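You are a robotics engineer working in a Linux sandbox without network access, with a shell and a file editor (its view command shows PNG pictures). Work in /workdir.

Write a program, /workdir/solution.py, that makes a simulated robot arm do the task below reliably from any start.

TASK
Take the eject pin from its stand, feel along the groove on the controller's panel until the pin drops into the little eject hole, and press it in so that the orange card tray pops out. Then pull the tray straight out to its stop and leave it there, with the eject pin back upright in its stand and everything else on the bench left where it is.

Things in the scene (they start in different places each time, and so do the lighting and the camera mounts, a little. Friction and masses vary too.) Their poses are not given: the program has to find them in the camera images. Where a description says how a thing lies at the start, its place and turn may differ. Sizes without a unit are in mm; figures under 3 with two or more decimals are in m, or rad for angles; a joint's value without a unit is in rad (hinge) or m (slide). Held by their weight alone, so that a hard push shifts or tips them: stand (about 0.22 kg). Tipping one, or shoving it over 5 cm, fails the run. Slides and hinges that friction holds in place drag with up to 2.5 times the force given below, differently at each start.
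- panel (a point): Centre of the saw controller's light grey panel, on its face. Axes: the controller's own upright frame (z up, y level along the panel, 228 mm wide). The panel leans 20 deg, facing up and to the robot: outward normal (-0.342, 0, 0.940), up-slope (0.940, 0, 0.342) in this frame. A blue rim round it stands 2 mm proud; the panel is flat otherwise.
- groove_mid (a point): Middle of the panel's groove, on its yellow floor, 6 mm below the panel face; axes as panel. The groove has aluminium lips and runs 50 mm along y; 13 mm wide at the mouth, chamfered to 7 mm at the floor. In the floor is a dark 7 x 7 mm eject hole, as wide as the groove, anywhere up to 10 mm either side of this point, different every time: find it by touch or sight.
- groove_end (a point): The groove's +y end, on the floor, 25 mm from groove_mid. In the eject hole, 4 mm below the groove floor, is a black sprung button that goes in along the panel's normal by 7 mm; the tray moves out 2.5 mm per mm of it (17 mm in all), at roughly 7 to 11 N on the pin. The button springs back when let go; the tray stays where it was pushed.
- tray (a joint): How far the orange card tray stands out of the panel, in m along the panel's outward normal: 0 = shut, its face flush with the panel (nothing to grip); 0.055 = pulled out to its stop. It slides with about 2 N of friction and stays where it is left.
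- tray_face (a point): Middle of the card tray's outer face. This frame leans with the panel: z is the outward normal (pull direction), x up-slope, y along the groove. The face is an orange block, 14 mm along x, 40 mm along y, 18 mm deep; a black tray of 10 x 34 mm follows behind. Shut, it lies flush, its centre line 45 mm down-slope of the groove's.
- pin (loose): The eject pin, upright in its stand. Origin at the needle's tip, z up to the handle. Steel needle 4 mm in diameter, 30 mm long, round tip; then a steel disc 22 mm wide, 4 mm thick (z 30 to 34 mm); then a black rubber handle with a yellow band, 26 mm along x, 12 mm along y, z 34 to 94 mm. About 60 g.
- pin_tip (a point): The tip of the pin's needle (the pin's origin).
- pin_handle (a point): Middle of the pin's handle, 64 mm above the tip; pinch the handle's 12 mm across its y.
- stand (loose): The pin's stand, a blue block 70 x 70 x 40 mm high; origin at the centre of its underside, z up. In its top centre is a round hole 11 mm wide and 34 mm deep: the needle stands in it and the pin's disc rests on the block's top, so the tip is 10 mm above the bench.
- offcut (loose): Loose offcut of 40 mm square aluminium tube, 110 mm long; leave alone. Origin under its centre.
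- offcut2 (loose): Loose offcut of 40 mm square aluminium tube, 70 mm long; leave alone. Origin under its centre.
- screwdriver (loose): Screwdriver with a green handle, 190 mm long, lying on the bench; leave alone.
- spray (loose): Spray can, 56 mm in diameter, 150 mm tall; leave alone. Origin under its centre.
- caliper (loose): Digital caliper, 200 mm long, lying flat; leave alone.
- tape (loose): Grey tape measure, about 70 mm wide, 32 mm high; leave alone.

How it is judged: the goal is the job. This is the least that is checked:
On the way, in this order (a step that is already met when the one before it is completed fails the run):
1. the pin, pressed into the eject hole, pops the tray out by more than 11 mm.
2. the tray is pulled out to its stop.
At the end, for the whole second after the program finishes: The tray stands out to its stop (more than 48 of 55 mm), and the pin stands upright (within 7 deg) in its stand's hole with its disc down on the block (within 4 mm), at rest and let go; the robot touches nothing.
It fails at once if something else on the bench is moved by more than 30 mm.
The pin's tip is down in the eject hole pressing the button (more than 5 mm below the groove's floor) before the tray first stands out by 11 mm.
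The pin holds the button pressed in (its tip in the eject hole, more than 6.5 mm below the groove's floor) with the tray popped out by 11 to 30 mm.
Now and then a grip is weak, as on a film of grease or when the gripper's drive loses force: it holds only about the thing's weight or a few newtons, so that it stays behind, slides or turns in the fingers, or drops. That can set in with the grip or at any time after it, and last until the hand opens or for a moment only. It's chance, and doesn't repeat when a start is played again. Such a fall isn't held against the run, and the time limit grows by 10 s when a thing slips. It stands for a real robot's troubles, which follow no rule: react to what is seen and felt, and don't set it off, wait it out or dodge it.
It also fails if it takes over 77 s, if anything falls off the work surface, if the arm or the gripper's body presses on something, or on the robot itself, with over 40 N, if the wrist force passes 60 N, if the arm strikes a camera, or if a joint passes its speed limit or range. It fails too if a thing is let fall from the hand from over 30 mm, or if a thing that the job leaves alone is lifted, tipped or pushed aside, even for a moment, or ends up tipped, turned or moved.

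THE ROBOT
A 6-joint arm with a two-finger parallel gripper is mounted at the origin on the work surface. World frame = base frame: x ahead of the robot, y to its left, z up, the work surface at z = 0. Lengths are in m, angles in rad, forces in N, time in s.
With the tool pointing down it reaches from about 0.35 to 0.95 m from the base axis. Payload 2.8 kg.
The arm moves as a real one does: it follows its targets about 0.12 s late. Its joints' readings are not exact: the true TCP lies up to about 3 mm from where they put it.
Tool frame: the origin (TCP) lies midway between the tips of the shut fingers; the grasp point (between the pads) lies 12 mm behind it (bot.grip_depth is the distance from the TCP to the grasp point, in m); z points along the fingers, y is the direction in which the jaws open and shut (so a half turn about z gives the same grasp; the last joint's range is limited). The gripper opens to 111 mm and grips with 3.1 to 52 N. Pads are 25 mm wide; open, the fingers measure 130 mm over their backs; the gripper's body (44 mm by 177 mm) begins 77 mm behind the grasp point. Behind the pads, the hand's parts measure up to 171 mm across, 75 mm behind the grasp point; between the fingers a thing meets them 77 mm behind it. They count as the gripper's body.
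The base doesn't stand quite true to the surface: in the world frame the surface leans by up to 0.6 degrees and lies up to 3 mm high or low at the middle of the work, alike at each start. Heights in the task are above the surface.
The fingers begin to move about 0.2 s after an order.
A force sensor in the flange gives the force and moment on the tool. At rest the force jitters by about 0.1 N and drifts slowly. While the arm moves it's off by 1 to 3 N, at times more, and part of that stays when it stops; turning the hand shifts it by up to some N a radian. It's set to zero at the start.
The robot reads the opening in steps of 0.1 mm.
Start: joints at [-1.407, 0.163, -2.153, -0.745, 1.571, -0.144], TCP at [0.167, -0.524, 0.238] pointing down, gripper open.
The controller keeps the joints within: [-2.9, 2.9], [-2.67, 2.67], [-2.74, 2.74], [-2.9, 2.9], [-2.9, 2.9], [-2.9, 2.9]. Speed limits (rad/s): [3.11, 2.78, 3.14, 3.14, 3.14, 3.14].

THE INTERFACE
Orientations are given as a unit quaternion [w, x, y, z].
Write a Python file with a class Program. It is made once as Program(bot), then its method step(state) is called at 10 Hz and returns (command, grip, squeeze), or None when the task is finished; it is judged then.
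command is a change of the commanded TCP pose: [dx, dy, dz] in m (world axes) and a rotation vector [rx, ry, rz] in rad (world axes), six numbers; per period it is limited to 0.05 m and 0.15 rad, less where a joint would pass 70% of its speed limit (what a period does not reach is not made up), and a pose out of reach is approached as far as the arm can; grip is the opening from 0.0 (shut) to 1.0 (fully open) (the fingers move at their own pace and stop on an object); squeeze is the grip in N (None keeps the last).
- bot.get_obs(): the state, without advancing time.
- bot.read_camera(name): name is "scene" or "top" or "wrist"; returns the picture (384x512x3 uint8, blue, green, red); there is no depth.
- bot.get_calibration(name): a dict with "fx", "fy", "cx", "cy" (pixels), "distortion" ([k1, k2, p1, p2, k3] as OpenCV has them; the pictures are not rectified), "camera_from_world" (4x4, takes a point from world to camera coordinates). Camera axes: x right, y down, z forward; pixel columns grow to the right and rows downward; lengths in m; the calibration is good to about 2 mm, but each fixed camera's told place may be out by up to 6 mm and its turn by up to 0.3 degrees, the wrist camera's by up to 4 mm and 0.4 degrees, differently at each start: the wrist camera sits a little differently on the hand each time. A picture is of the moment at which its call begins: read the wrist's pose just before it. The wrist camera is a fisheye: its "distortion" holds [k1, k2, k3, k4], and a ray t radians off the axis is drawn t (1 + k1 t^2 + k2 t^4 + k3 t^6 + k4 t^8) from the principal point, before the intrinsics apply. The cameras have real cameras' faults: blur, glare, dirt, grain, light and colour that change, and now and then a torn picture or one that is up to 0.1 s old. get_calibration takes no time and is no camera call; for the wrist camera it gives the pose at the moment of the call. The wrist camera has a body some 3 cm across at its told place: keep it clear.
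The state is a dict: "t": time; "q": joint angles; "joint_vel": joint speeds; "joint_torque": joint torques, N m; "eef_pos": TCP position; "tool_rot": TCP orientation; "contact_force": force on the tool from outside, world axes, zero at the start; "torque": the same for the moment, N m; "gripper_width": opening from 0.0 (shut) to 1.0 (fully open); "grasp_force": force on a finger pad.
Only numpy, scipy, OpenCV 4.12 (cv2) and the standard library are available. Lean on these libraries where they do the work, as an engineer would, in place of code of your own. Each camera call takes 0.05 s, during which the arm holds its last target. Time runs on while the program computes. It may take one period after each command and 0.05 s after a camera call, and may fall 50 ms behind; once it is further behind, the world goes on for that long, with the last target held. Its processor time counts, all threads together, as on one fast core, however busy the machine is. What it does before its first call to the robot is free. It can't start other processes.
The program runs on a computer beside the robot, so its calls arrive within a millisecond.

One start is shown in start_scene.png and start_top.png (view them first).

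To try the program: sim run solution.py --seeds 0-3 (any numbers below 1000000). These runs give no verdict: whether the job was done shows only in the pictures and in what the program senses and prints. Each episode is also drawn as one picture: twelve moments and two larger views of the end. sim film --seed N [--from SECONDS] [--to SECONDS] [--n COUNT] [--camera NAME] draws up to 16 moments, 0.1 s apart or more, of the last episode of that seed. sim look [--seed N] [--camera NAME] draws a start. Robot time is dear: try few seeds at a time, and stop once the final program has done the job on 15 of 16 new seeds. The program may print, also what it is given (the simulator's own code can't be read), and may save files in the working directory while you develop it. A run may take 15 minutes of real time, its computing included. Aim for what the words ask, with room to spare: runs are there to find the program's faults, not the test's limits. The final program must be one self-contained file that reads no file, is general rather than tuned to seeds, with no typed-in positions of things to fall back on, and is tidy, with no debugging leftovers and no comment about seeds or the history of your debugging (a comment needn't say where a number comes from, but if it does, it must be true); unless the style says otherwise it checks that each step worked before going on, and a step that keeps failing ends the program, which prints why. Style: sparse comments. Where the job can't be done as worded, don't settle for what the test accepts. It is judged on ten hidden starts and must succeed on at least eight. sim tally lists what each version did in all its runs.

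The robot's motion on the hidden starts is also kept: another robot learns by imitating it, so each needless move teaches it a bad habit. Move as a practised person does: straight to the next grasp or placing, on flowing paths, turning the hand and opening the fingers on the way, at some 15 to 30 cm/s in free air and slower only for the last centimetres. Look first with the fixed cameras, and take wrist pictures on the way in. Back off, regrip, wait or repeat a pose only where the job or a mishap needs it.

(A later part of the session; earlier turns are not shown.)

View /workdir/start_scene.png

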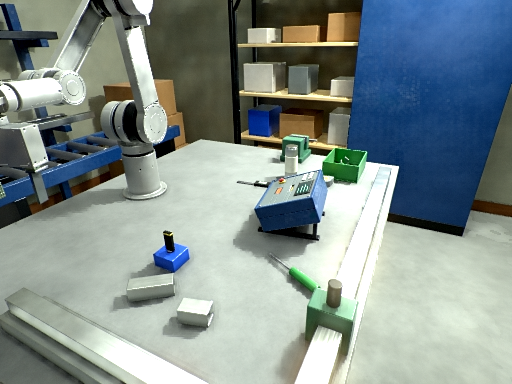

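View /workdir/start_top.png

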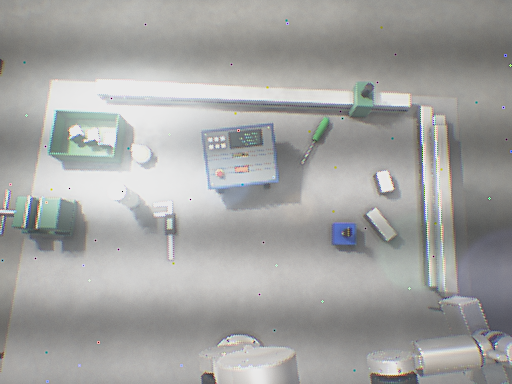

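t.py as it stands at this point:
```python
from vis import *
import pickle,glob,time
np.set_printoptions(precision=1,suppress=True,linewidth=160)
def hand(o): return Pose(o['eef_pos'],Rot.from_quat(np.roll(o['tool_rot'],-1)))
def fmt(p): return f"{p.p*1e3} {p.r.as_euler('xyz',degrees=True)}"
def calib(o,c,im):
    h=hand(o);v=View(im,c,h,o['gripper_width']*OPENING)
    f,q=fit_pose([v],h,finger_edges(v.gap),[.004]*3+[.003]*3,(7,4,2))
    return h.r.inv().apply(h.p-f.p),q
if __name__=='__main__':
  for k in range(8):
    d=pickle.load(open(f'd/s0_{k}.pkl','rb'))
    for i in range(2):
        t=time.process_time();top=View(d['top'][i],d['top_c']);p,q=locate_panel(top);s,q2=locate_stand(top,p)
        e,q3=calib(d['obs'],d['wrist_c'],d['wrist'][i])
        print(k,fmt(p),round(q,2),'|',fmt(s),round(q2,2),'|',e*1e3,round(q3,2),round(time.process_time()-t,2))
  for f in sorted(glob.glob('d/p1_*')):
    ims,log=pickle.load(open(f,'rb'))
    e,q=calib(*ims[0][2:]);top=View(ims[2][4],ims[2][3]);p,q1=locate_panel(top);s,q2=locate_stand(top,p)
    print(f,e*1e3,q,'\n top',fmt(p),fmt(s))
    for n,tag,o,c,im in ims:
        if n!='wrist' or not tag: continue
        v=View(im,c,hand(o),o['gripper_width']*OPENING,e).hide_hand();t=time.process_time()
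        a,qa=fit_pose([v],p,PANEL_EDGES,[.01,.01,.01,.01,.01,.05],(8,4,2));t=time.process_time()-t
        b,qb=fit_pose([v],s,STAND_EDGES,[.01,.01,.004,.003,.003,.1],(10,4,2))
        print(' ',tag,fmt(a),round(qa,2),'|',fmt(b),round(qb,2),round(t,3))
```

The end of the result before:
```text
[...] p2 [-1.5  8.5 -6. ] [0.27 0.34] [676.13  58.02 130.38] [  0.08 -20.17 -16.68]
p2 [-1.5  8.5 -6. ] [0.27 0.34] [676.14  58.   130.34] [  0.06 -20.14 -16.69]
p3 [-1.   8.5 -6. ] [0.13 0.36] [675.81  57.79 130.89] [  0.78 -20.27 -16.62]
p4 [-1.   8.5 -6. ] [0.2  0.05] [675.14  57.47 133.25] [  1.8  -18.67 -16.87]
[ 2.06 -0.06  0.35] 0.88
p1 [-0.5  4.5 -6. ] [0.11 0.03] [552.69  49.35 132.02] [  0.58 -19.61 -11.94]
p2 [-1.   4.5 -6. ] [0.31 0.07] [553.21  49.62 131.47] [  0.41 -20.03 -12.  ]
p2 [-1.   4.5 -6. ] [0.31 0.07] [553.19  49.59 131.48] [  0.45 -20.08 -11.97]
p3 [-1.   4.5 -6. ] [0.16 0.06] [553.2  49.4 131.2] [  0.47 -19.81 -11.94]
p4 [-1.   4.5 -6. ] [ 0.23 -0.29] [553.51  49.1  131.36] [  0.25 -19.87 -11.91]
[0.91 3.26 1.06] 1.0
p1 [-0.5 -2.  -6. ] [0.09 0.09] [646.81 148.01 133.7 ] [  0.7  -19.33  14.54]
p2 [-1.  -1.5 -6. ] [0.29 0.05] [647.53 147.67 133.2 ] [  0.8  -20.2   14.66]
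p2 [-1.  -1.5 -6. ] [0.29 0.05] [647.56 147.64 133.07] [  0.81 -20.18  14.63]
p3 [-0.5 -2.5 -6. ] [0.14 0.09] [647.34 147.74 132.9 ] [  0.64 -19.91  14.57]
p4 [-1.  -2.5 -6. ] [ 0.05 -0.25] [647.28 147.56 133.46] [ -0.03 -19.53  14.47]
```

```bash
cd /workdir; cat > mot.py <<'E'


def plan(start, stops, accel=0.7, period=0.1):
    """Poses, one a period, along straight legs with rounded corners.

    Each stop is (pose, top speed on the leg to it, corner radius)."""
    knots = np.array([np.r_[pose.p, TURN_LEVER * (pose.r * start.r.inv()).as_rotvec()]
                      for pose in [start] + [stop[0] for stop in stops]])
    lengths = np.linalg.norm(np.diff(knots, axis=0), axis=1) + 1e-9
    u = np.linspace(0, 1, 30)[:, None]
    path, limit, here = [], [], knots[0]
    for i, (_, speed, radius) in enumerate(stops):
        a, corner = knots[i], knots[i + 1]
        last = i + 1 == len(stops)
        enter = corner if last else corner + (a - corner) * min(radius / lengths[i], np.linalg.norm(corner - here) / lengths[i])
        path.append(here + u * (enter - here))
        limit.append(np.full(len(u), speed))
        if not last:
            here = corner + (knots[i + 2] - corner) * min(radius / lengths[i + 1], 0.5)
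            path.append((1 - u) ** 2 * enter + 2 * u * (1 - u) * corner + u ** 2 * here)
            limit.append(np.linspace(speed, stops[i + 1][1], len(u)))
    path, limit = np.vstack(path), np.concatenate(limit)
    s = np.r_[0, np.cumsum(np.linalg.norm(np.diff(path, axis=0), axis=1) + 1e-9)]
    limit[[0, -1]] = 0
    speed = np.sqrt(np.min(limit ** 2 + 2 * accel * np.abs(s[:, None] - s), axis=1))
    times = np.r_[0, np.cumsum(2 * np.diff(s) / (speed[1:] + speed[:-1] + 1e-9))]
    ticks = np.linspace(0, times[-1], int(np.ceil(times[-1] / period)) + 1)[1:]
    rows = np.stack([np.interp(ticks, times, column) for column in path.T], 1)
    return [Pose(row[:3], Rot.from_rotvec(row[3:] / TURN_LEVER) * start.r) for row in rows]


TURN_LEVER = 0.2
E
cat > probe2_body.py <<'E'
import pickle
class Program:
    def __init__(s,bot):
        s.bot=bot; s.g=s.run(); s.gap=OPENING; s.sq=40; s.log=[]; s.ims=[]; s.err=np.zeros(3); s.tag=''
    def look(s,n='wrist'):
        o=s.bot.get_obs();c=s.bot.get_calibration(n);im=s.bot.read_camera(n);s.ims.append((n,s.tag,o,c,im))
        if n!='wrist': return View(im,c)
        return View(im,c,Pose(o['eef_pos'],Rot.from_quat(np.roll(o['tool_rot'],-1))),o['gripper_width']*OPENING,s.err)
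    def go(s,*stops):
        for p in plan(s.cmd,stops): yield p
    def wait(s,n):
        for i in range(n): yield s.cmd
    def run(s):
        s.cmd=s.hand
        v=s.look(); f,q=fit_pose([v],v.hand,finger_edges(v.gap),[.004]*3+[.003]*3,(7,4,2)); s.err=v.hand.r.inv().apply(v.hand.p-f.p)
        top=s.look('top');pn,_=locate_panel(top);st,_=locate_stand(top,pn)
        s.gap=.045
        H=lambda o,x,y,z: Pose(o([x,y,z]),o.r*FLIP)
        yield from s.go((H(st,-.02,0,.1),.3,0)); yield from s.wait(2); s.tag='s'
        st,q=fit_pose([s.look().hide_hand()],st,STAND_EDGES,[.01,.01,.004,.001,.001,.1],(10,4,2)); print(st.p,q)
        yield from s.go((H(st,0,0,.08),.15,.02),(H(st,0,0,.05),.15,0));yield from s.wait(2);s.look()
        yield from s.go((H(st,0,0,.010),.1,0)); yield from s.wait(2);s.look(); grasp=s.cmd
        s.gap=0;s.tag='close'; yield from s.wait(8); s.look(); s.look('scene');L=.040
        s.tag='lift'
        yield from s.go((H(st,0,0,.06),.15,0));yield from s.wait(2);s.look();s.look('scene')
        yield from s.go((H(st,0,0,.19),.3,.1),(H(pn,0,0,L+.08),.3,.04),(H(pn,0,0,L+.04),.15,0));yield from s.wait(2);s.tag='p'
        v=s.look().hide_hand();s.look('scene');pn,q=fit_pose([v],pn,PANEL_EDGES,[.01,.01,.01,.005,.005,.05],(8,4,2));v.clear[:]=1;h=find_hole(v,pn);print(pn.p,q,h)
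        s.pn=pn
        yield from s.go((H(pn,h[0],h[1]-.008,L+.002),.08,0));yield from s.wait(3);s.look();s.tag='touch'
        F=lambda:pn.r.inv().apply(s.st['contact_force'])
        b=F();s.b=b
        def nud(x,y,z): return Pose(s.cmd.p+pn.r.apply([x,y,z]),s.cmd.r)
        for i in range(30):
            if (F()-b)[2]>5: break
            yield nud(0,0,-.0006)
        yield from s.wait(4);s.tag='slide';s.look()
        for i in range(13):
            yield nud(0,.0006,0)
        s.tag='press';yield from s.wait(3)
        for i in range(30):
            if (F()-b)[2]>18: break
            yield nud(0,0,-.0008)
        yield from s.wait(3);s.look();s.look('scene');s.tag='out'
        yield from s.go((H(pn,h[0],h[1],L+.08),.2,.04),(H(st,0,0,.19),.3,.1),(H(st,0,0,.05),.2,0));yield from s.wait(2);s.look();s.tag='put'
        yield from s.go((H(st,0,0,.016),.06,0));b=s.st['contact_force']
        for i in range(12):
            if (s.st['contact_force']-b)[2]>4: break
            yield Pose(s.cmd.p-Z*.001,s.cmd.r)
        s.gap=.06;yield from s.wait(5);s.tag='totray';s.look()
        yield from s.go((H(st,0,0,.19),.3,.08),(H(pn,TRAY_X,0,.09),.3,.04),(H(pn,TRAY_X,0,.05),.15,0));yield from s.wait(2);s.look()
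        yield from s.go((H(pn,TRAY_X,0,.004),.08,0));yield from s.wait(2);s.look();s.tag='grip'
        s.gap=0;s.sq=25;b=F();yield from s.wait(7);s.look();s.tag='pull'
        for i in range(40):
            if (F()-b)[2]<-12: break
            yield nud(0,0,.003 if i<11 else .001)
        yield from s.wait(2);s.look();s.gap=.06;s.tag='rel';yield from s.wait(5);s.look()
        yield from s.go((H(pn,TRAY_X,0,.1),.15,0));yield from s.wait(2);s.look();s.look('scene')
        pickle.dump((s.ims,s.log,s.err,(pn.p,pn.r),(st.p,st.r)),open(f'/workdir/d/p2_{int(st.p[0]*1e4)}.pkl','wb'))
    def step(s,st):
        s.st=st;s.hand=Pose(st['eef_pos'],Rot.from_quat(np.roll(st['tool_rot'],-1)))
        p=next(s.g,None)
        if p is None: return None
        d=np.r_[p.p-s.cmd.p,(p.r*s.cmd.r.inv()).as_rotvec()];s.log.append((s.tag,st,s.cmd.p));s.cmd=p
        return d,s.gap/OPENING,s.sq
E
cat vis.py mot.py probe2_body.py > probe2.py; sim run probe2.py --seeds 0-1
cat > l.py <<'E'
from t import *
import sys
for f in sorted(glob.glob('d/p2_*')):
    ims,log,err,pn,st=pickle.load(open(f,'rb'));pn=Pose(*pn);st=Pose(*st);print(f,err*1e3)
    last=None
    for tag,o,c in log:
        if tag in('close','touch','slide','press','put','grip','pull','rel'):
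            fr=st if tag in('close','put') else pn
            F=fr.r.inv().apply(o['contact_force'])
            if tag!=last and tag in('close','touch','put','grip'): b=F
            print(tag,round(o['t'],2),fr.inv()(c)*1e3,(fr.inv()(o['eef_pos']))*1e3,F-b,round(o['gripper_width']*111,1),round(o['grasp_force'],1))
        last=tag
E
python3 l.py
```

```text
seed 0: ran (27.6 s)
  peaks (forces smoothed over 0.04 s; joint_speed as a share of its limit): {'wrist_N': 47.9, 'joint_speed': 0.37}
  printed:
    [ 0.45314184 -0.1887956   0.04320394] 0.9411764705882353
    [0.67651193 0.05678683 0.12905108] 0.8143712574850299 [-0.0025  0.009  -0.006 ]
seed 1: ran (30.0 s)
  peaks (forces smoothed over 0.04 s; joint_speed as a share of its limit): {'wrist_N': 45.05, 'joint_speed': 0.27}
  printed:
    [ 0.51552391 -0.31778189  0.04394712] 1.0
    [0.64763365 0.14735465 0.13299526] 0.976878612716763 [-0.001  -0.0015 -0.006 ]
seed 0 drawn, picture: /workdir/pics/film_14_0.png
seed 1 drawn, picture: /workdir/pics/film_14_1.png
2 run
d/p2_4531.pkl [ 1.7 -0.5  2.3]
close 4.0 [ 0.  0. 10.] [ 0.2 -0.1 10. ] [0. 0. 0.] 44.9 0.0
close 4.15 [ 0.  0. 10.] [ 0.3 -0.2 10.1] [0.1 0.4 0.1] 44.9 0.0
close 4.25 [ 0.  0. 10.] [ 0.3 -0.2 10.1] [0.5 0.5 0.1] 44.9 0.0
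close 4.35 [ 0.  0. 10.] [ 0.3 -0.3 10.2] [ 0.5  0.2 -0.1] 37.5 0.0
close 4.45 [ 0.  0. 10.] [ 0.3 -0.3 10.1] [ 0.4  0.4 -0.2] 25.6 0.0
close 4.55 [ 0.  0. 10.] [ 0.3 -0.3 10.2] [ 0.4 -1.1 -0.1] 13.4 0.2
close 4.65 [ 0.  0. 10.] [ 0.3 -0.3 10.2] [0.4 0.5 0.3] 11.7 40.0
close 4.75 [ 0.  0. 10.] [ 0.  -0.3 10.1] [1.4 0.  3.1] 11.7 40.0
touch 9.15 [-2.5  1.  42. ] [-2.3  1.4 42. ] [0. 0. 0.] 11.7 40.0
touch 9.3 [-2.5  1.  41.4] [-2.3  1.5 42. ] [ 0.3 -0.   0.4] 11.7 40.0
touch 9.4 [-2.5  1.  40.8] [-2.4  1.5 42. ] [0.5 0.  0.2] 11.7 40.0
touch 9.5 [-2.5  1.  40.2] [-2.2  1.8 42.2] [-1.4  0.5 -1.2] 11.7 40.0
touch 9.6 [-2.5  1.  39.6] [-2.1  1.9 42.4] [-1.8  0.6 -1.2] 11.7 40.0
touch 9.7 [-2.5  1.  39. ] [-2.1  1.9 41.7] [-0.4  0.2 -0.3] 11.7 40.0
touch 9.8 [-2.5  1.  38.4] [-1.9  2.1 40.7] [1.1 0.6 0.3] 11.7 40.0
touch 9.9 [-2.5  1.  37.8] [-1.9  2.1 39.8] [ 2.5  0.8 -0.1] 11.7 40.0
touch 10.0 [-2.5  1.  37.2] [-1.6  1.9 39.3] [-0.2  2.   6.5] 11.7 40.0
touch 10.1 [-2.5  1.  37.2] [-1.4  1.8 39. ] [-2.5  2.4 11.2] 11.7 40.0
touch 10.2 [-2.5  1.  37.2] [-1.4  1.8 39. ] [-2.6  2.4 11.2] 11.7 40.0
touch 10.3 [-2.5  1.  37.2] [-1.4  1.8 39. ] [-2.5  2.4 11.2] 11.7 40.0
slide 10.4 [-2.5  1.  37.2] [-1.4  1.8 39. ] [-2.6  2.5 11.1] 11.7 40.0
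slide 10.55 [-2.5  1.6 37.2] [-1.4  1.8 39. ] [-2.5  2.7 11.1] 11.7 40.0
slide 10.65 [-2.5  2.2 37.2] [-1.4  1.8 39. ] [-2.5  2.6 11.2] 11.7 40.0
slide 10.75 [-2.5  2.8 37.2] [-1.1  1.8 39.1] [-5.1  1.2  8.6] 11.7 40.0
slide 10.85 [-2.5  3.4 37.2] [-0.8  1.9 39.1] [-5.   1.   7.6] 11.7 40.0
slide 10.95 [-2.5  4.  37.2] [-0.6  2.  39. ] [-5.6  0.7 11.7] 11.7 40.0
slide 11.05 [-2.5  4.6 37.2] [-0.2  2.1 39. ] [-5.6  0.7 10.7] 11.7 40.0
slide 11.15 [-2.5  5.2 37.2] [ 0.1  2.2 39. ] [-6.1  0.5  9.6] 11.7 40.0
slide 11.25 [-2.5  5.8 37.2] [ 0.4  2.3 39. ] [-6.2  0.3  9.2] 11.7 40.0
slide 11.35 [-2.5  6.4 37.2] [ 0.8  2.4 39.1] [-6.3  0.5  8.6] 11.7 40.0
slide 11.45 [-2.5  7.  37.2] [ 1.1  2.5 39.1] [-5.9  0.6  8. ] 11.7 40.0
slide 11.55 [-2.5  7.6 37.2] [ 1.4  2.6 39.1] [-5.8  1.   7.7] 11.7 40.0
slide 11.65 [-2.5  8.2 37.2] [ 1.7  2.7 39.1] [-4.8  0.1  7. ] 11.7 40.0
press 11.75 [-2.5  8.8 37.2] [ 1.8  3.3 39.2] [-3.9 -0.9  4.8] 11.7 40.0
press 11.85 [-2.5  8.8 37.2] [ 1.4  4.3 38.9] [-1.8  2.2  0.1] 11.7 40.0
press 11.95 [-2.5  8.8 37.2] [-0.1  5.8 38.1] [-1.1  2.8 -2.4] 11.7 40.0
press 12.05 [-2.5  8.8 37.2] [-1.2  6.7 37.6] [-2.6  1.1 -2.8] 11.7 40.0
press 12.15 [-2.5  8.8 36.4] [-1.5  7.3 37.6] [ 0.8  0.8 -2.2] 11.7 40.0
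press 12.25 [-2.5  8.8 35.6] [-1.5  7.9 37.2] [ 0.   1.6 -1.6] 11.7 40.0
press 12.35 [-2.5  8.8 34.8] [-1.6  8.1 36.2] [ 2.3  1.8 -0.7] 11.7 40.0
press 12.45 [-2.5  8.8 34. ] [-1.7  8.2 35.3] [3.  1.  5.1] 11.7 40.0
press 12.55 [-2.5  8.8 33.2] [-1.5  8.4 34.8] [ 1.3  0.2 14.6] 11.7 40.0
press 12.65 [-2.5  8.8 32.4] [-1.4  8.4 34.3] [ 0.1 -0.3 14.5] 11.7 40.0
press 12.75 [-2.5  8.8 31.6] [-1.4  8.4 33.6] [-0.2 -0.2 15.3] 11.7 40.0
press 12.85 [-2.5  8.8 30.8] [-1.4  8.5 32.8] [ 0.3 -0.6 15.3] 11.7 40.0
press 12.95 [-2.5  8.8 30. ] [-1.4  8.5 32. ] [ 0.3 -1.2 15.4] 11.7 40.0
press 13.05 [-2.5  8.8 29.2] [-1.4  8.6 31.3] [ 0.7 -1.6 15.6] 11.7 40.0
press 13.15 [-2.5  8.8 28.4] [-1.4  8.6 30.5] [ 0.8 -1.9 15.8] 11.7 40.0
press 13.25 [-2.5  8.8 27.6] [-1.4  8.7 29.8] [-0.  -2.1 16.1] 11.7 40.0
press 13.35 [-2.5  8.8 26.8] [-1.4  8.7 29. ] [-0.1 -2.9 16.9] 11.7 40.0
press 13.45 [-2.5  8.8 26. ] [-1.3  8.9 28.3] [-0.7  0.9 16.5] 11.7 40.0
press 13.55 [-2.5  8.8 25.2] [-1.2  9.1 27.7] [-2.1  2.5 20.4] 11.7 40.0
press 13.65 [-2.5  8.8 25.2] [-0.9  9.3 27.4] [-4.6  1.3 26. ] 11.7 40.0
press 13.75 [-2.5  8.8 25.2] [-0.8  9.3 27.3] [-4.5  1.4 25.8] 11.7 40.0
put 16.55 [ 0.  0. 50.] [ 0.4  2.  49.4] [0. 0. 0.] 11.7 40.0
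put 16.7 [ 0.  0. 47.] [ 0.5  0.3 49.7] [-0.9 -0.5 -0.5] 11.7 40.0
put 16.8 [ 0.   0.  41.4] [ 2.2  0.  50.9] [ 0.2 -0.5 -0.1] 11.7 40.0
put 16.9 [ 0.   0.  35.8] [ 2.5 -0.2 46.8] [ 1.2 -0.5  0.6] 11.7 40.0
put 17.0 [ 0.   0.  30.2] [ 1.1 -0.4 38.4] [ 0.4 -1.3  0.4] 11.7 40.0
put 17.1 [ 0.   0.  24.6] [ 0.1 -0.3 30.8] [ 0.4 -0.4  0.2] 11.7 40.0
put 17.2 [ 0.  0. 19.] [ 0.1 -0.3 25.1] [ 0.2 -1.  -0.3] 11.7 40.0
put 17.3 [ 0.  0. 16.] [ 0.1 -0.3 19.9] [-0.3 -0.9 -0. ] 11.7 40.0
put 17.4 [-0. -0. 15.] [-0.3 -0.3 16. ] [ 0.1 -1.6 -0.2] 11.7 40.0
put 17.5 [-0. -0. 14.] [-0.2 -0.3 14.9] [ 0.3 -2.3 -0.3] 11.7 40.0
put 17.6 [-0. -0. 13.] [ 0.4 -0.3 15.1] [-0.1 -1.9 -1.1] 11.7 40.0
put 17.7 [-0. -0. 12.] [ 0.6 -0.3 14.4] [-0.6 -1.5 -0.6] 11.7 40.0
put 17.8 [-0. -0. 11.] [ 0.3 -0.3 13.1] [-0.8 -0.7  0.2] 11.7 40.0
put 17.9 [-0. -0. 10.] [ 0.1 -0.3 11.7] [-0.4 -0.4 -0.4] 11.7 40.0
put 18.0 [-0. -0.  9.] [-0.  -0.3 10.6] [-0.1 -0.5  0.7] 11.7 40.0
put 18.1 [-0. -0.  8.] [ 0.4 -0.3 10.1] [-1.7 -0.8 11.1] 11.7 40.0
put 18.2 [-0. -0.  8.] [ 1.1 -0.3 10.1] [-4.2 -1.  19.8] 11.7 40.0
put 18.3 [-0. -0.  8.] [ 1.2 -0.3 10. ] [-4.4 -1.  20.5] 11.7 40.0
put 18.4 [-0. -0.  8.] [ 0.9 -0.3  9.6] [ 0.6 -1.4  1.1] 19.3 0.0
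put 18.5 [-0. -0.  8.] [ 0.8 -0.3  9.3] [ 0.2 -1.5  1.2] 31.1 0.0
grip 22.0 [-45.   0.   4.] [-45.9   0.2   3.3] [0. 0. 0.] 60.1 0.0
grip 22.15 [-45.   0.   4.] [-45.6  -0.3   3.3] [-0.1  0.2 -0.4] 60.1 0.0
grip 22.25 [-45.   0.   4.] [-45.5  -0.5   3.2] [-0.1  0.  -0.5] 60.1 0.0
grip 22.35 [-45.   0.   4.] [-45.5  -0.5   3.2] [ 0.   0.5 -0.5] 52.4 0.0
grip 22.45 [-45.   0.   4.] [-45.5  -0.5   3.2] [ 0.2  0.4 -0.4] 40.6 0.0
grip 22.55 [-45.   0.   4.] [-45.5  -0.4   3.2] [ 2.4  1.2 -3.7] 39.9 25.0
grip 22.65 [-45.   0.   4.] [-45.5  -0.4   3.2] [ 2.7  1.1 -3.6] 39.9 25.0
pull 22.75 [-45.   0.   4.] [-45.5  -0.4   3.4] [-3.6 -0.  -6.3] 39.9 25.0
pull 22.9 [-45.   0.   7.] [-45.4  -0.3   3.9] [-17.9  -3.3  -6.2] 39.9 25.0
pull 23.0 [-45.   0.  10.] [-45.3  -0.3   5.3] [-27.1  -6.4  -5.9] 39.9 25.0
pull 23.1 [-45.  -0.  13.] [-45.3  -0.3   8.2] [-28.8  -3.8  -6.4] 39.9 25.0
pull 23.2 [-45.   0.  16.] [-45.3  -0.4  11.3] [-31.9  -0.9  -6.2] 39.9 25.0
pull 23.3 [-45.   0.  19.] [-45.3  -0.4  14.3] [-31.2   1.7  -6.4] 39.9 25.0
pull 23.4 [-45.  -0.  22.] [-45.3  -0.4  17.2] [-31.9   3.7  -6.7] 39.9 25.0
pull 23.5 [-45.   0.  25.] [-45.3  -0.4  20.1] [-33.    6.6  -6.7] 39.9 25.0
pull 23.6 [-45.   0.  28.] [-45.3  -0.4  23. ] [-32.8   8.1  -7.4] 39.9 25.0
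pull 23.7 [-45.  -0.  31.] [-45.3  -0.5  26. ] [-34.5  10.4  -5.8] 39.9 25.0
pull 23.8 [-45.   0.  34.] [-45.3  -0.5  28.9] [-34.9  13.3  -7. ] 39.9 25.0
pull 23.9 [-45.   0.  37.] [-45.3  -0.5  31.8] [-35.1  14.5  -7.2] 39.9 25.0
pull 24.0 [-45.   0.  38.] [-45.3  -0.5  34.7] [-36.2   9.9  -7. ] 39.9 25.0
pull 24.1 [-45.   0.  39.] [-45.3  -0.5  36.4] [-35.5  10.4  -7.3] 39.9 25.0
pull 24.2 [-45.  -0.  40.] [-45.3  -0.5  37.3] [-34.2  10.4  -6.9] 39.9 25.0
pull 24.3 [-45.   0.  41.] [-45.3  -0.5  38.1] [-33.8  10.2  -7. ] 39.9 25.0
pull 24.4 [-45.   0.  42.] [-45.3  -0.5  39.1] [-34.    9.9  -6.4] 39.9 25.0
pull 24.5 [-45.   0.  43.] [-45.3  -0.5  40.1] [-35.    9.8  -6.4] 39.9 25.0
pull 24.6 [-45.   0.  44.] [-45.4  -0.5  40.9] [-24.2  14.9 -24.2] 39.9 25.0
pull 24.7 [-45.   0.  44.] [-45.6  -0.6  41. ] [-10.1  21.1 -41.9] 39.9 25.0
rel 24.8 [-45.   0.  44.] [-45.6  -0.6  41. ] [ -8.5  22.  -42.4] 39.9 25.0
rel 24.95 [-45.   0.  44.] [-45.5  -0.6  41. ] [ -8.4  21.6 -42.6] 39.9 25.0
rel 25.05 [-45.   0.  44.] [-45.6  -0.6  41. ] [ -8.4  21.6 -42.5] 39.9 25.0
rel 25.15 [-45.   0.  44.] [-42.9  -2.7  43.3] [ 0.8 -0.  -1. ] 47.5 0.0
rel 25.25 [-45.   0.  44.] [-41.9  -2.6  44.9] [ 0.4 -0.5 -1.1] 57.6 0.0
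rel 25.35 [-45.   0.  44.] [-41.6  -2.9  45.2] [-0.2 -0.2 -1. ] 59.6 0.0
rel 25.5 [-45.    0.   47.4] [-42.   -1.4  45.7] [ 0.3  0.1 -0.8] 59.9 0.0
rel 25.6 [-45.    0.   57.4] [-40.8  -0.2  49.7] [ 1.6 -0.4 -1.3] 60.1 0.0
rel 25.7 [-45.   0.  72.] [-42.9  -0.2  57.2] [ 0.1 -0.9 -0.8] 60.1 0.0
rel 25.8 [-45.    0.   86.6] [-42.5   0.   71.7] [-0.3 -0.3 -1.8] 60.1 0.0
rel 25.9 [-45.   -0.   96.6] [-41.    0.3  88. ] [ 0.5  0.  -1.6] 60.1 0.0
rel 26.0 [-45.  -0. 100.] [-39.8   0.6 100.5] [0.5 0.2 0.5] 60.1 0.0
rel 26.1 [-45.  -0. 100.] [-40.7   0.4 104.6] [ 1.1 -0.2  0. ] 60.1 0.0
d/p2_5155.pkl [0.9 3.3 1.1]
close 4.2 [-0.  0. 10.] [-0.3  0.1  9. ] [0. 0. 0.] 44.9 0.0
close 4.35 [-0.  0. 10.] [-0.3  0.1  9.1] [-0.4  0.5 -0.1] 44.9 0.0
close 4.45 [-0.  0. 10.] [-0.3  0.1  9. ] [-0.3  0.2 -0.3] 44.9 0.0
close 4.55 [-0.  0. 10.] [-0.3  0.1  9. ] [-0.2  0.3 -0.3] 37.5 0.0
close 4.65 [-0.  0. 10.] [-0.3  0.1  9.1] [-0.2  0.1 -0.2] 25.6 0.0
close 4.75 [-0.  0. 10.] [-0.3  0.1  9. ] [ 0.4  0.6 -0. ] 13.4 0.0
close 4.85 [-0.  0. 10.] [-0.1 -0.   9.6] [ 0.4 -0.  -0.2] 11.7 40.0
close 4.95 [-0.  0. 10.] [ 0.1 -0.2 10.3] [-0.1 -0.6 -0.4] 11.7 40.0
touch 9.85 [-1.  -9.5 42. ] [ -1.5 -10.   41.5] [0. 0. 0.] 11.7 40.0
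touch 10.0 [-1.  -9.5 41.4] [ -1.5 -10.   41.5] [-0.  -0.1 -0.2] 11.7 40.0
touch 10.1 [-1.  -9.5 40.8] [ -1.4 -10.   41.5] [-0.3 -0.  -0.7] 11.7 40.0
touch 10.2 [-1.  -9.5 40.2] [ -0.5 -10.1  42.2] [ 0.9 -0.4 -0.6] 11.7 40.0
touch 10.3 [-1.  -9.5 39.6] [  0.4 -10.2  42.7] [ 0.3 -0.6 -1.2] 11.7 40.0
touch 10.4 [-1.  -9.5 39. ] [  0.5 -10.3  42.2] [ 0.4 -0.5 -0.8] 11.7 40.0
touch 10.5 [-1.  -9.5 38.4] [ -0.2 -10.3  40.7] [ 1.2  0.1 -0.7] 11.7 40.0
touch 10.6 [-1.  -9.5 37.8] [ -0.6 -10.3  39.4] [ 0.9 -0.2 -1.4] 11.7 40.0
touch 10.7 [-1.  -9.5 37.2] [ -0.8 -10.3  38.5] [ 0.5 -0.4 -1. ] 11.7 40.0
touch 10.8 [-1.  -9.5 36.6] [ -0.8 -10.4  37.9] [ 0.6 -0.6 -0.8] 11.7 40.0
touch 10.9 [-1.  -9.5 36. ] [ -0.8 -10.5  37.3] [ 1.2 -0.5 -0.8] 11.7 40.0
touch 11.0 [-1.  -9.5 35.4] [ -0.8 -10.5  36.7] [ 0.7 -0.6 -1.1] 11.7 40.0
touch 11.1 [-1.  -9.5 34.8] [ -0.8 -10.5  36.1] [ 0.7 -0.1 -1.1] 11.7 40.0
touch 11.2 [-1.  -9.5 34.2] [ -0.8 -10.6  35.5] [ 0.7 -0.5 -0.9] 11.7 40.0
touch 11.3 [-1.  -9.5 33.6] [ -0.8 -10.7  34.9] [-0.3 -0.6  0.5] 11.7 40.0
touch 11.4 [-1.  -9.5 33. ] [ -0.5 -10.7  34.6] [-1.  -0.3  5.2] 11.7 40.0
touch 11.5 [-1.  -9.5 33. ] [ -0.2 -10.8  34.4] [-2.1 -0.2  9.2] 11.7 40.0
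touch 11.6 [-1.  -9.5 33. ] [ -0.1 -10.8  34.4] [-2.1 -0.   9.4] 11.7 40.0
touch 11.7 [-1.  -9.5 33. ] [ -0.1 -10.8  34.4] [-2.2 -0.3  9.4] 11.7 40.0
slide 11.8 [-1.  -9.5 33. ] [ -0.1 -10.8  34.4] [-2.2 -0.3  9.3] 11.7 40.0
slide 11.95 [-1.  -8.9 33. ] [ -0.1 -10.8  34.4] [-2.3 -0.3  9.3] 11.7 40.0
slide 12.05 [-1.  -8.3 33. ] [ -0.1 -10.8  34.4] [-2.2 -0.4  9.4] 11.7 40.0
slide 12.15 [-1.  -7.7 33. ] [ -0.1 -10.8  34.4] [-2.2 -0.3  9.2] 11.7 40.0
slide 12.25 [-1.  -7.1 33. ] [ -0.1 -10.8  34.4] [-2.  -0.2  9.3] 11.7 40.0
slide 12.35 [-1.  -6.5 33. ] [ -0.1 -10.8  34.4] [-2.1 -0.7  9.5] 11.7 40.0
slide 12.45 [-1.  -5.9 33. ] [ -0.  -10.3  34.4] [-1.  -3.4  7.4] 11.7 40.0
slide 12.55 [-1.  -5.3 33. ] [ 0.2 -9.6 34.5] [ 0.5 -2.6  6.4] 11.7 40.0
slide 12.65 [-1.  -4.7 33. ] [ 0.2 -8.9 34.5] [ 0.4 -1.9  6.4] 11.7 40.0
slide 12.75 [-1.  -4.1 33. ] [ 0.3 -8.3 34.5] [-0.2 -2.   6.2] 11.7 40.0
slide 12.85 [-1.  -3.5 33. ] [ 0.3 -7.7 34.5] [ 0.6 -2.2  5.8] 11.7 40.0
slide 12.95 [-1.  -2.9 33. ] [ 0.3 -6.8 34.5] [ 0.4 -2.1  5.8] 11.7 40.0
slide 13.05 [-1.  -2.3 33. ] [ 0.3 -5.6 34.4] [ 0.5 -0.4  0.6] 11.7 40.0
press 13.15 [-1.  -1.7 33. ] [ 0.3 -4.2 34.3] [ 0.  -0.9 -0.5] 11.7 40.0
press 13.25 [-1.  -1.7 33. ] [ 0.3 -3.  34.3] [ 0.8 -0.2 -0.7] 11.7 40.0
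press 13.35 [-1.  -1.7 33. ] [ 0.3 -2.4 34.3] [ 0.8 -0.4 -0.6] 11.7 40.0
press 13.45 [-1.  -1.7 33. ] [ 0.  -2.3 33.9] [ 0.8 -0.7 -0.4] 11.7 40.0
press 13.55 [-1.  -1.7 32.2] [-0.2 -2.2 33.5] [ 1.1 -0.2 -0.6] 11.7 40.0
press 13.65 [-1.  -1.7 31.4] [-0.7 -2.2 32.6] [ 0.9 -0.5 -1.1] 11.7 40.0
press 13.75 [-1.  -1.7 30.6] [-1.5 -2.  31.4] [ 0.8 -0.1 -1.1] 11.7 40.0
press 13.85 [-1.  -1.7 29.8] [-1.6 -2.  30.7] [0.2 0.1 0.2] 11.7 40.0
press 13.95 [-1.  -1.7 29. ] [-1.6 -2.  30.3] [-1.4  0.2  6.5] 11.7 40.0
press 14.05 [-1.  -1.7 28.2] [-1.6 -2.  29.9] [-1.3 -0.  10.1] 11.7 40.0
press 14.15 [-1.  -1.7 27.4] [-1.7 -2.  29.3] [-0.9 -0.1 10.4] 11.7 40.0
press 14.25 [-1.  -1.7 26.6] [-1.6 -2.  28.5] [-1.4 -0.1 11.3] 11.7 40.0
press 14.35 [-1.  -1.7 25.8] [-1.6 -2.  27.7] [-2.1 -0.2 11.5] 11.7 40.0
press 14.45 [-1.  -1.7 25. ] [-1.5 -2.  26.9] [-3.   0.3 11.4] 11.7 40.0
press 14.55 [-1.  -1.7 24.2] [-1.5 -2.1 26.1] [-2.6  0.2 11.5] 11.7 40.0
press 14.65 [-1.  -1.7 23.4] [-1.5 -2.1 25.3] [-2.3 -0.  12. ] 11.7 40.0
press 14.75 [-1.  -1.7 22.6] [-1.5 -2.1 24.5] [-2.2 -0.3 12. ] 11.7 40.0
press 14.85 [-1.  -1.7 21.8] [-1.5 -2.1 23.8] [-2.4  0.3 12.7] 11.7 40.0
press 14.95 [-1.  -1.7 21. ] [-1.4 -2.1 23. ] [-3.9  0.4 16.2] 11.7 40.0
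press 15.05 [-1.  -1.7 20.2] [-1.1 -2.1 22.7] [-7.9  0.8 23.9] 11.7 40.0
press 15.15 [-1.  -1.7 20.2] [-0.3 -2.2 22.6] [-3.7 -0.3 22.9] 11.7 40.0
press 15.25 [-1.  -1.7 20.2] [ 0.1 -2.2 22.6] [-2.3  0.2 21.2] 11.7 40.0
put 18.55 [ 0. -0. 50.] [ 2.2  1.  50.8] [0. 0. 0.] 11.7 40.0
put 18.7 [-0.  0. 47.] [ 1.  -0.2 50.7] [ 0.7  0.1 -0.3] 11.7 40.0
put 18.8 [ 0.  -0.  41.4] [ 1.5 -1.2 50.9] [ 0.9 -0.1 -0.2] 11.7 40.0
put 18.9 [ 0.  -0.  35.8] [ 1.3 -1.4 46.1] [ 0.2 -0.9  0.8] 11.7 40.0
put 19.0 [-0.   0.  30.2] [ 0.4 -0.7 37.9] [ 0.   0.1 -0.6] 11.7 40.0
put 19.1 [-0.   0.  24.6] [-0.1 -0.3 30.7] [ 0.3  0.2 -0.4] 11.7 40.0
put 19.2 [ 0. -0. 19.] [-0.1 -0.3 25.1] [ 0.1 -0.2  0.3] 11.7 40.0
put 19.3 [-0.  0. 16.] [-0.2 -0.4 20. ] [ 0.4 -0.2 -1. ] 11.7 40.0
put 19.4 [-0.  0. 15.] [-0.4 -0.2 16.1] [ 0.9 -0.8 -0.8] 11.7 40.0
put 19.5 [-0.  0. 14.] [-0.3 -0.3 15. ] [-0.  -0.6  0. ] 11.7 40.0
put 19.6 [-0.  0. 13.] [ 0.  -0.6 15. ] [ 0.1 -0.6  0.1] 11.7 40.0
put 19.7 [-0.  0. 12.] [ 0.1 -0.7 14.4] [-0.7 -0.8  0.2] 11.7 40.0
put 19.8 [-0.  0. 11.] [-0.  -0.5 13. ] [ 0.2 -0.9 -0.3] 11.7 40.0
put 19.9 [-0.  0. 10.] [-0.2 -0.4 11.7] [ 0.1 -0.6 -0.6] 11.7 40.0
put 20.0 [-0.  0.  9.] [-0.2 -0.4 10.6] [ 0.1 -0.2 -0.4] 11.7 40.0
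put 20.1 [-0.  0.  8.] [-0.3 -0.3  9.5] [-0.2 -0.2 -0.9] 11.7 40.0
put 20.2 [-0.  0.  7.] [ 0.  -0.6  9. ] [-1.8  1.6  9.2] 11.7 40.0
put 20.3 [-0.  0.  7.] [ 0.4 -1.   9. ] [-3.6  2.6 15.3] 11.7 40.0
put 20.4 [-0.  0.  7.] [ 0.5 -1.1  9. ] [-3.8  2.9 15.7] 11.7 40.0
put 20.5 [-0.  0.  7.] [ 0.3 -0.9  8.4] [ 0.6 -0.8  0.6] 19.3 0.0
put 20.6 [-0.  0.  7.] [ 0.1 -0.7  7.9] [ 0.2 -0.7  0.7] 31.1 0.0
grip 24.5 [-45.   0.   4.] [-45.9  -0.3   3.2] [0. 0. 0.] 60.1 0.0
grip 24.65 [-45.   0.   4.] [-45.8  -0.3   3.3] [0.  0.  0.1] 60.1 0.0
grip 24.75 [-45.   0.   4.] [-45.8  -0.3   3.3] [ 0.1 -0.   0.1] 60.1 0.0
grip 24.85 [-45.   0.   4.] [-45.8  -0.3   3.3] [ 0.3 -0.4  0.2] 52.4 0.0
grip 24.95 [-45.   0.   4.] [-45.8  -0.3   3.3] [ 0.  -0.1  0.3] 40.6 0.0
grip 25.05 [-45.   0.   4.] [-45.8  -0.3   3.3] [ 0.  -0.7 -0. ] 39.9 25.0
grip 25.15 [-45.   0.   4.] [-45.7  -0.3   3.4] [-1.6 -0.7 -3.2] 39.9 25.0
pull 25.25 [-45.   0.   4.] [-45.7  -0.4   3.7] [-10.8   1.9  -3.1] 39.9 25.0
pull 25.4 [-45.   0.   7.] [-45.6  -0.4   3.9] [-18.    2.4  -3.1] 39.9 25.0
pull 25.5 [-45.   0.  10.] [-45.5  -0.4   5.4] [-28.7   2.9  -4.2] 39.9 25.0
pull 25.6 [-45.   0.  13.] [-45.5  -0.3   8.4] [-29.5   1.8  -3.8] 39.9 25.0
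pull 25.7 [-45.   0.  16.] [-45.5  -0.3  11.6] [-29.5   0.2  -4.6] 39.9 25.0
pull 25.8 [-45.   0.  19.] [-45.5  -0.2  14.7] [-30.8  -1.4  -3.8] 39.9 25.0
pull 25.9 [-45.   0.  22.] [-45.5  -0.2  17.7] [-31.2  -2.6  -4.1] 39.9 25.0
pull 26.0 [-45.   0.  25.] [-45.5  -0.1  20.7] [-30.7  -5.6  -3.6] 39.9 24.9
pull 26.1 [-45.   0.  28.] [-45.5  -0.   23.7] [-31.2  -7.3  -4.4] 39.9 24.9
pull 26.2 [-45.   0.  31.] [-45.5  -0.   26.7] [-31.4  -7.8  -4.3] 39.9 24.9
pull 26.3 [-45.   0.  34.] [-45.5   0.1  29.7] [-31.4 -11.   -3.9] 39.9 24.9
pull 26.4 [-45.   0.  37.] [-45.5   0.1  32.7] [-32.2 -12.2  -4.2] 39.9 24.9
pull 26.5 [-45.   0.  38.] [-45.5   0.1  35.6] [-34.  -13.3  -4.5] 39.9 24.9
pull 26.6 [-45.   0.  39.] [-45.5   0.2  37.3] [-33.7 -14.1  -3.7] 39.9 24.9
pull 26.7 [-45.   0.  40.] [-45.6   0.2  38.2] [-32.6 -14.9  -3.3] 39.9 24.9
pull 26.8 [-45.   0.  41.] [-45.6   0.2  39. ] [-32.5 -16.1  -2.9] 39.9 24.9
pull 26.9 [-45.   0.  42.] [-45.5   0.2  40. ] [-32.2 -16.   -3.2] 39.9 24.9
pull 27.0 [-45.   0.  43.] [-45.6   0.2  40.9] [-24.2 -18.1 -18.7] 39.9 24.9
pull 27.1 [-45.   0.  43.] [-45.8   0.3  41. ] [ -8.1 -21.3 -38.8] 39.9 24.8
rel 27.2 [-45.   0.  43.] [-45.8   0.3  41.1] [ -6.1 -21.6 -39.8] 39.9 24.8
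rel 27.35 [-45.   0.  43.] [-45.8   0.3  41.1] [ -6.1 -21.7 -39.5] 39.9 24.8
rel 27.45 [-45.   0.  43.] [-45.8   0.3  41.1] [ -6.1 -21.6 -40.1] 39.9 24.8
rel 27.55 [-45.   0.  43.] [-43.9   2.2  42.8] [ 0.3 -1.   0.4] 47.5 0.0
rel 27.65 [-45.   0.  43.] [-43.    2.2  44.2] [-0.3 -0.5  0.1] 57.6 0.0
rel 27.75 [-45.   0.  43.] [-42.8   2.4  44.5] [ 0.  -0.2  0.5] 59.6 0.0
rel 27.9 [-45.   -0.   46.5] [-42.6   0.6  44.9] [-0.  -0.2 -0.8] 59.9 0.0
rel 28.0 [-45.    0.   56.7] [-41.8  -0.3  48.6] [ 0.5 -1.   0.5] 60.1 0.0
rel 28.1 [-45.    0.   71.5] [-43.9  -0.5  56.3] [ 0.6  0.  -0.8] 60.1 0.0
rel 28.2 [-45.    0.   86.3] [-43.1  -0.6  71. ] [ 0.2  0.  -0.8] 60.1 0.0
rel 28.3 [-45.    0.   96.5] [-41.6  -0.7  87.4] [ 0.1 -0.4 -0.5] 60.1 0.0
rel 28.4 [-45.   0. 100.] [-40.2  -0.8 100.3] [ 0.2 -0.9  0.6] 60.1 0.0
rel 28.5 [-45.   0. 100.] [-40.7  -0.7 104.8] [ 0.5 -0.6  0.9] 60.1 0.0
```

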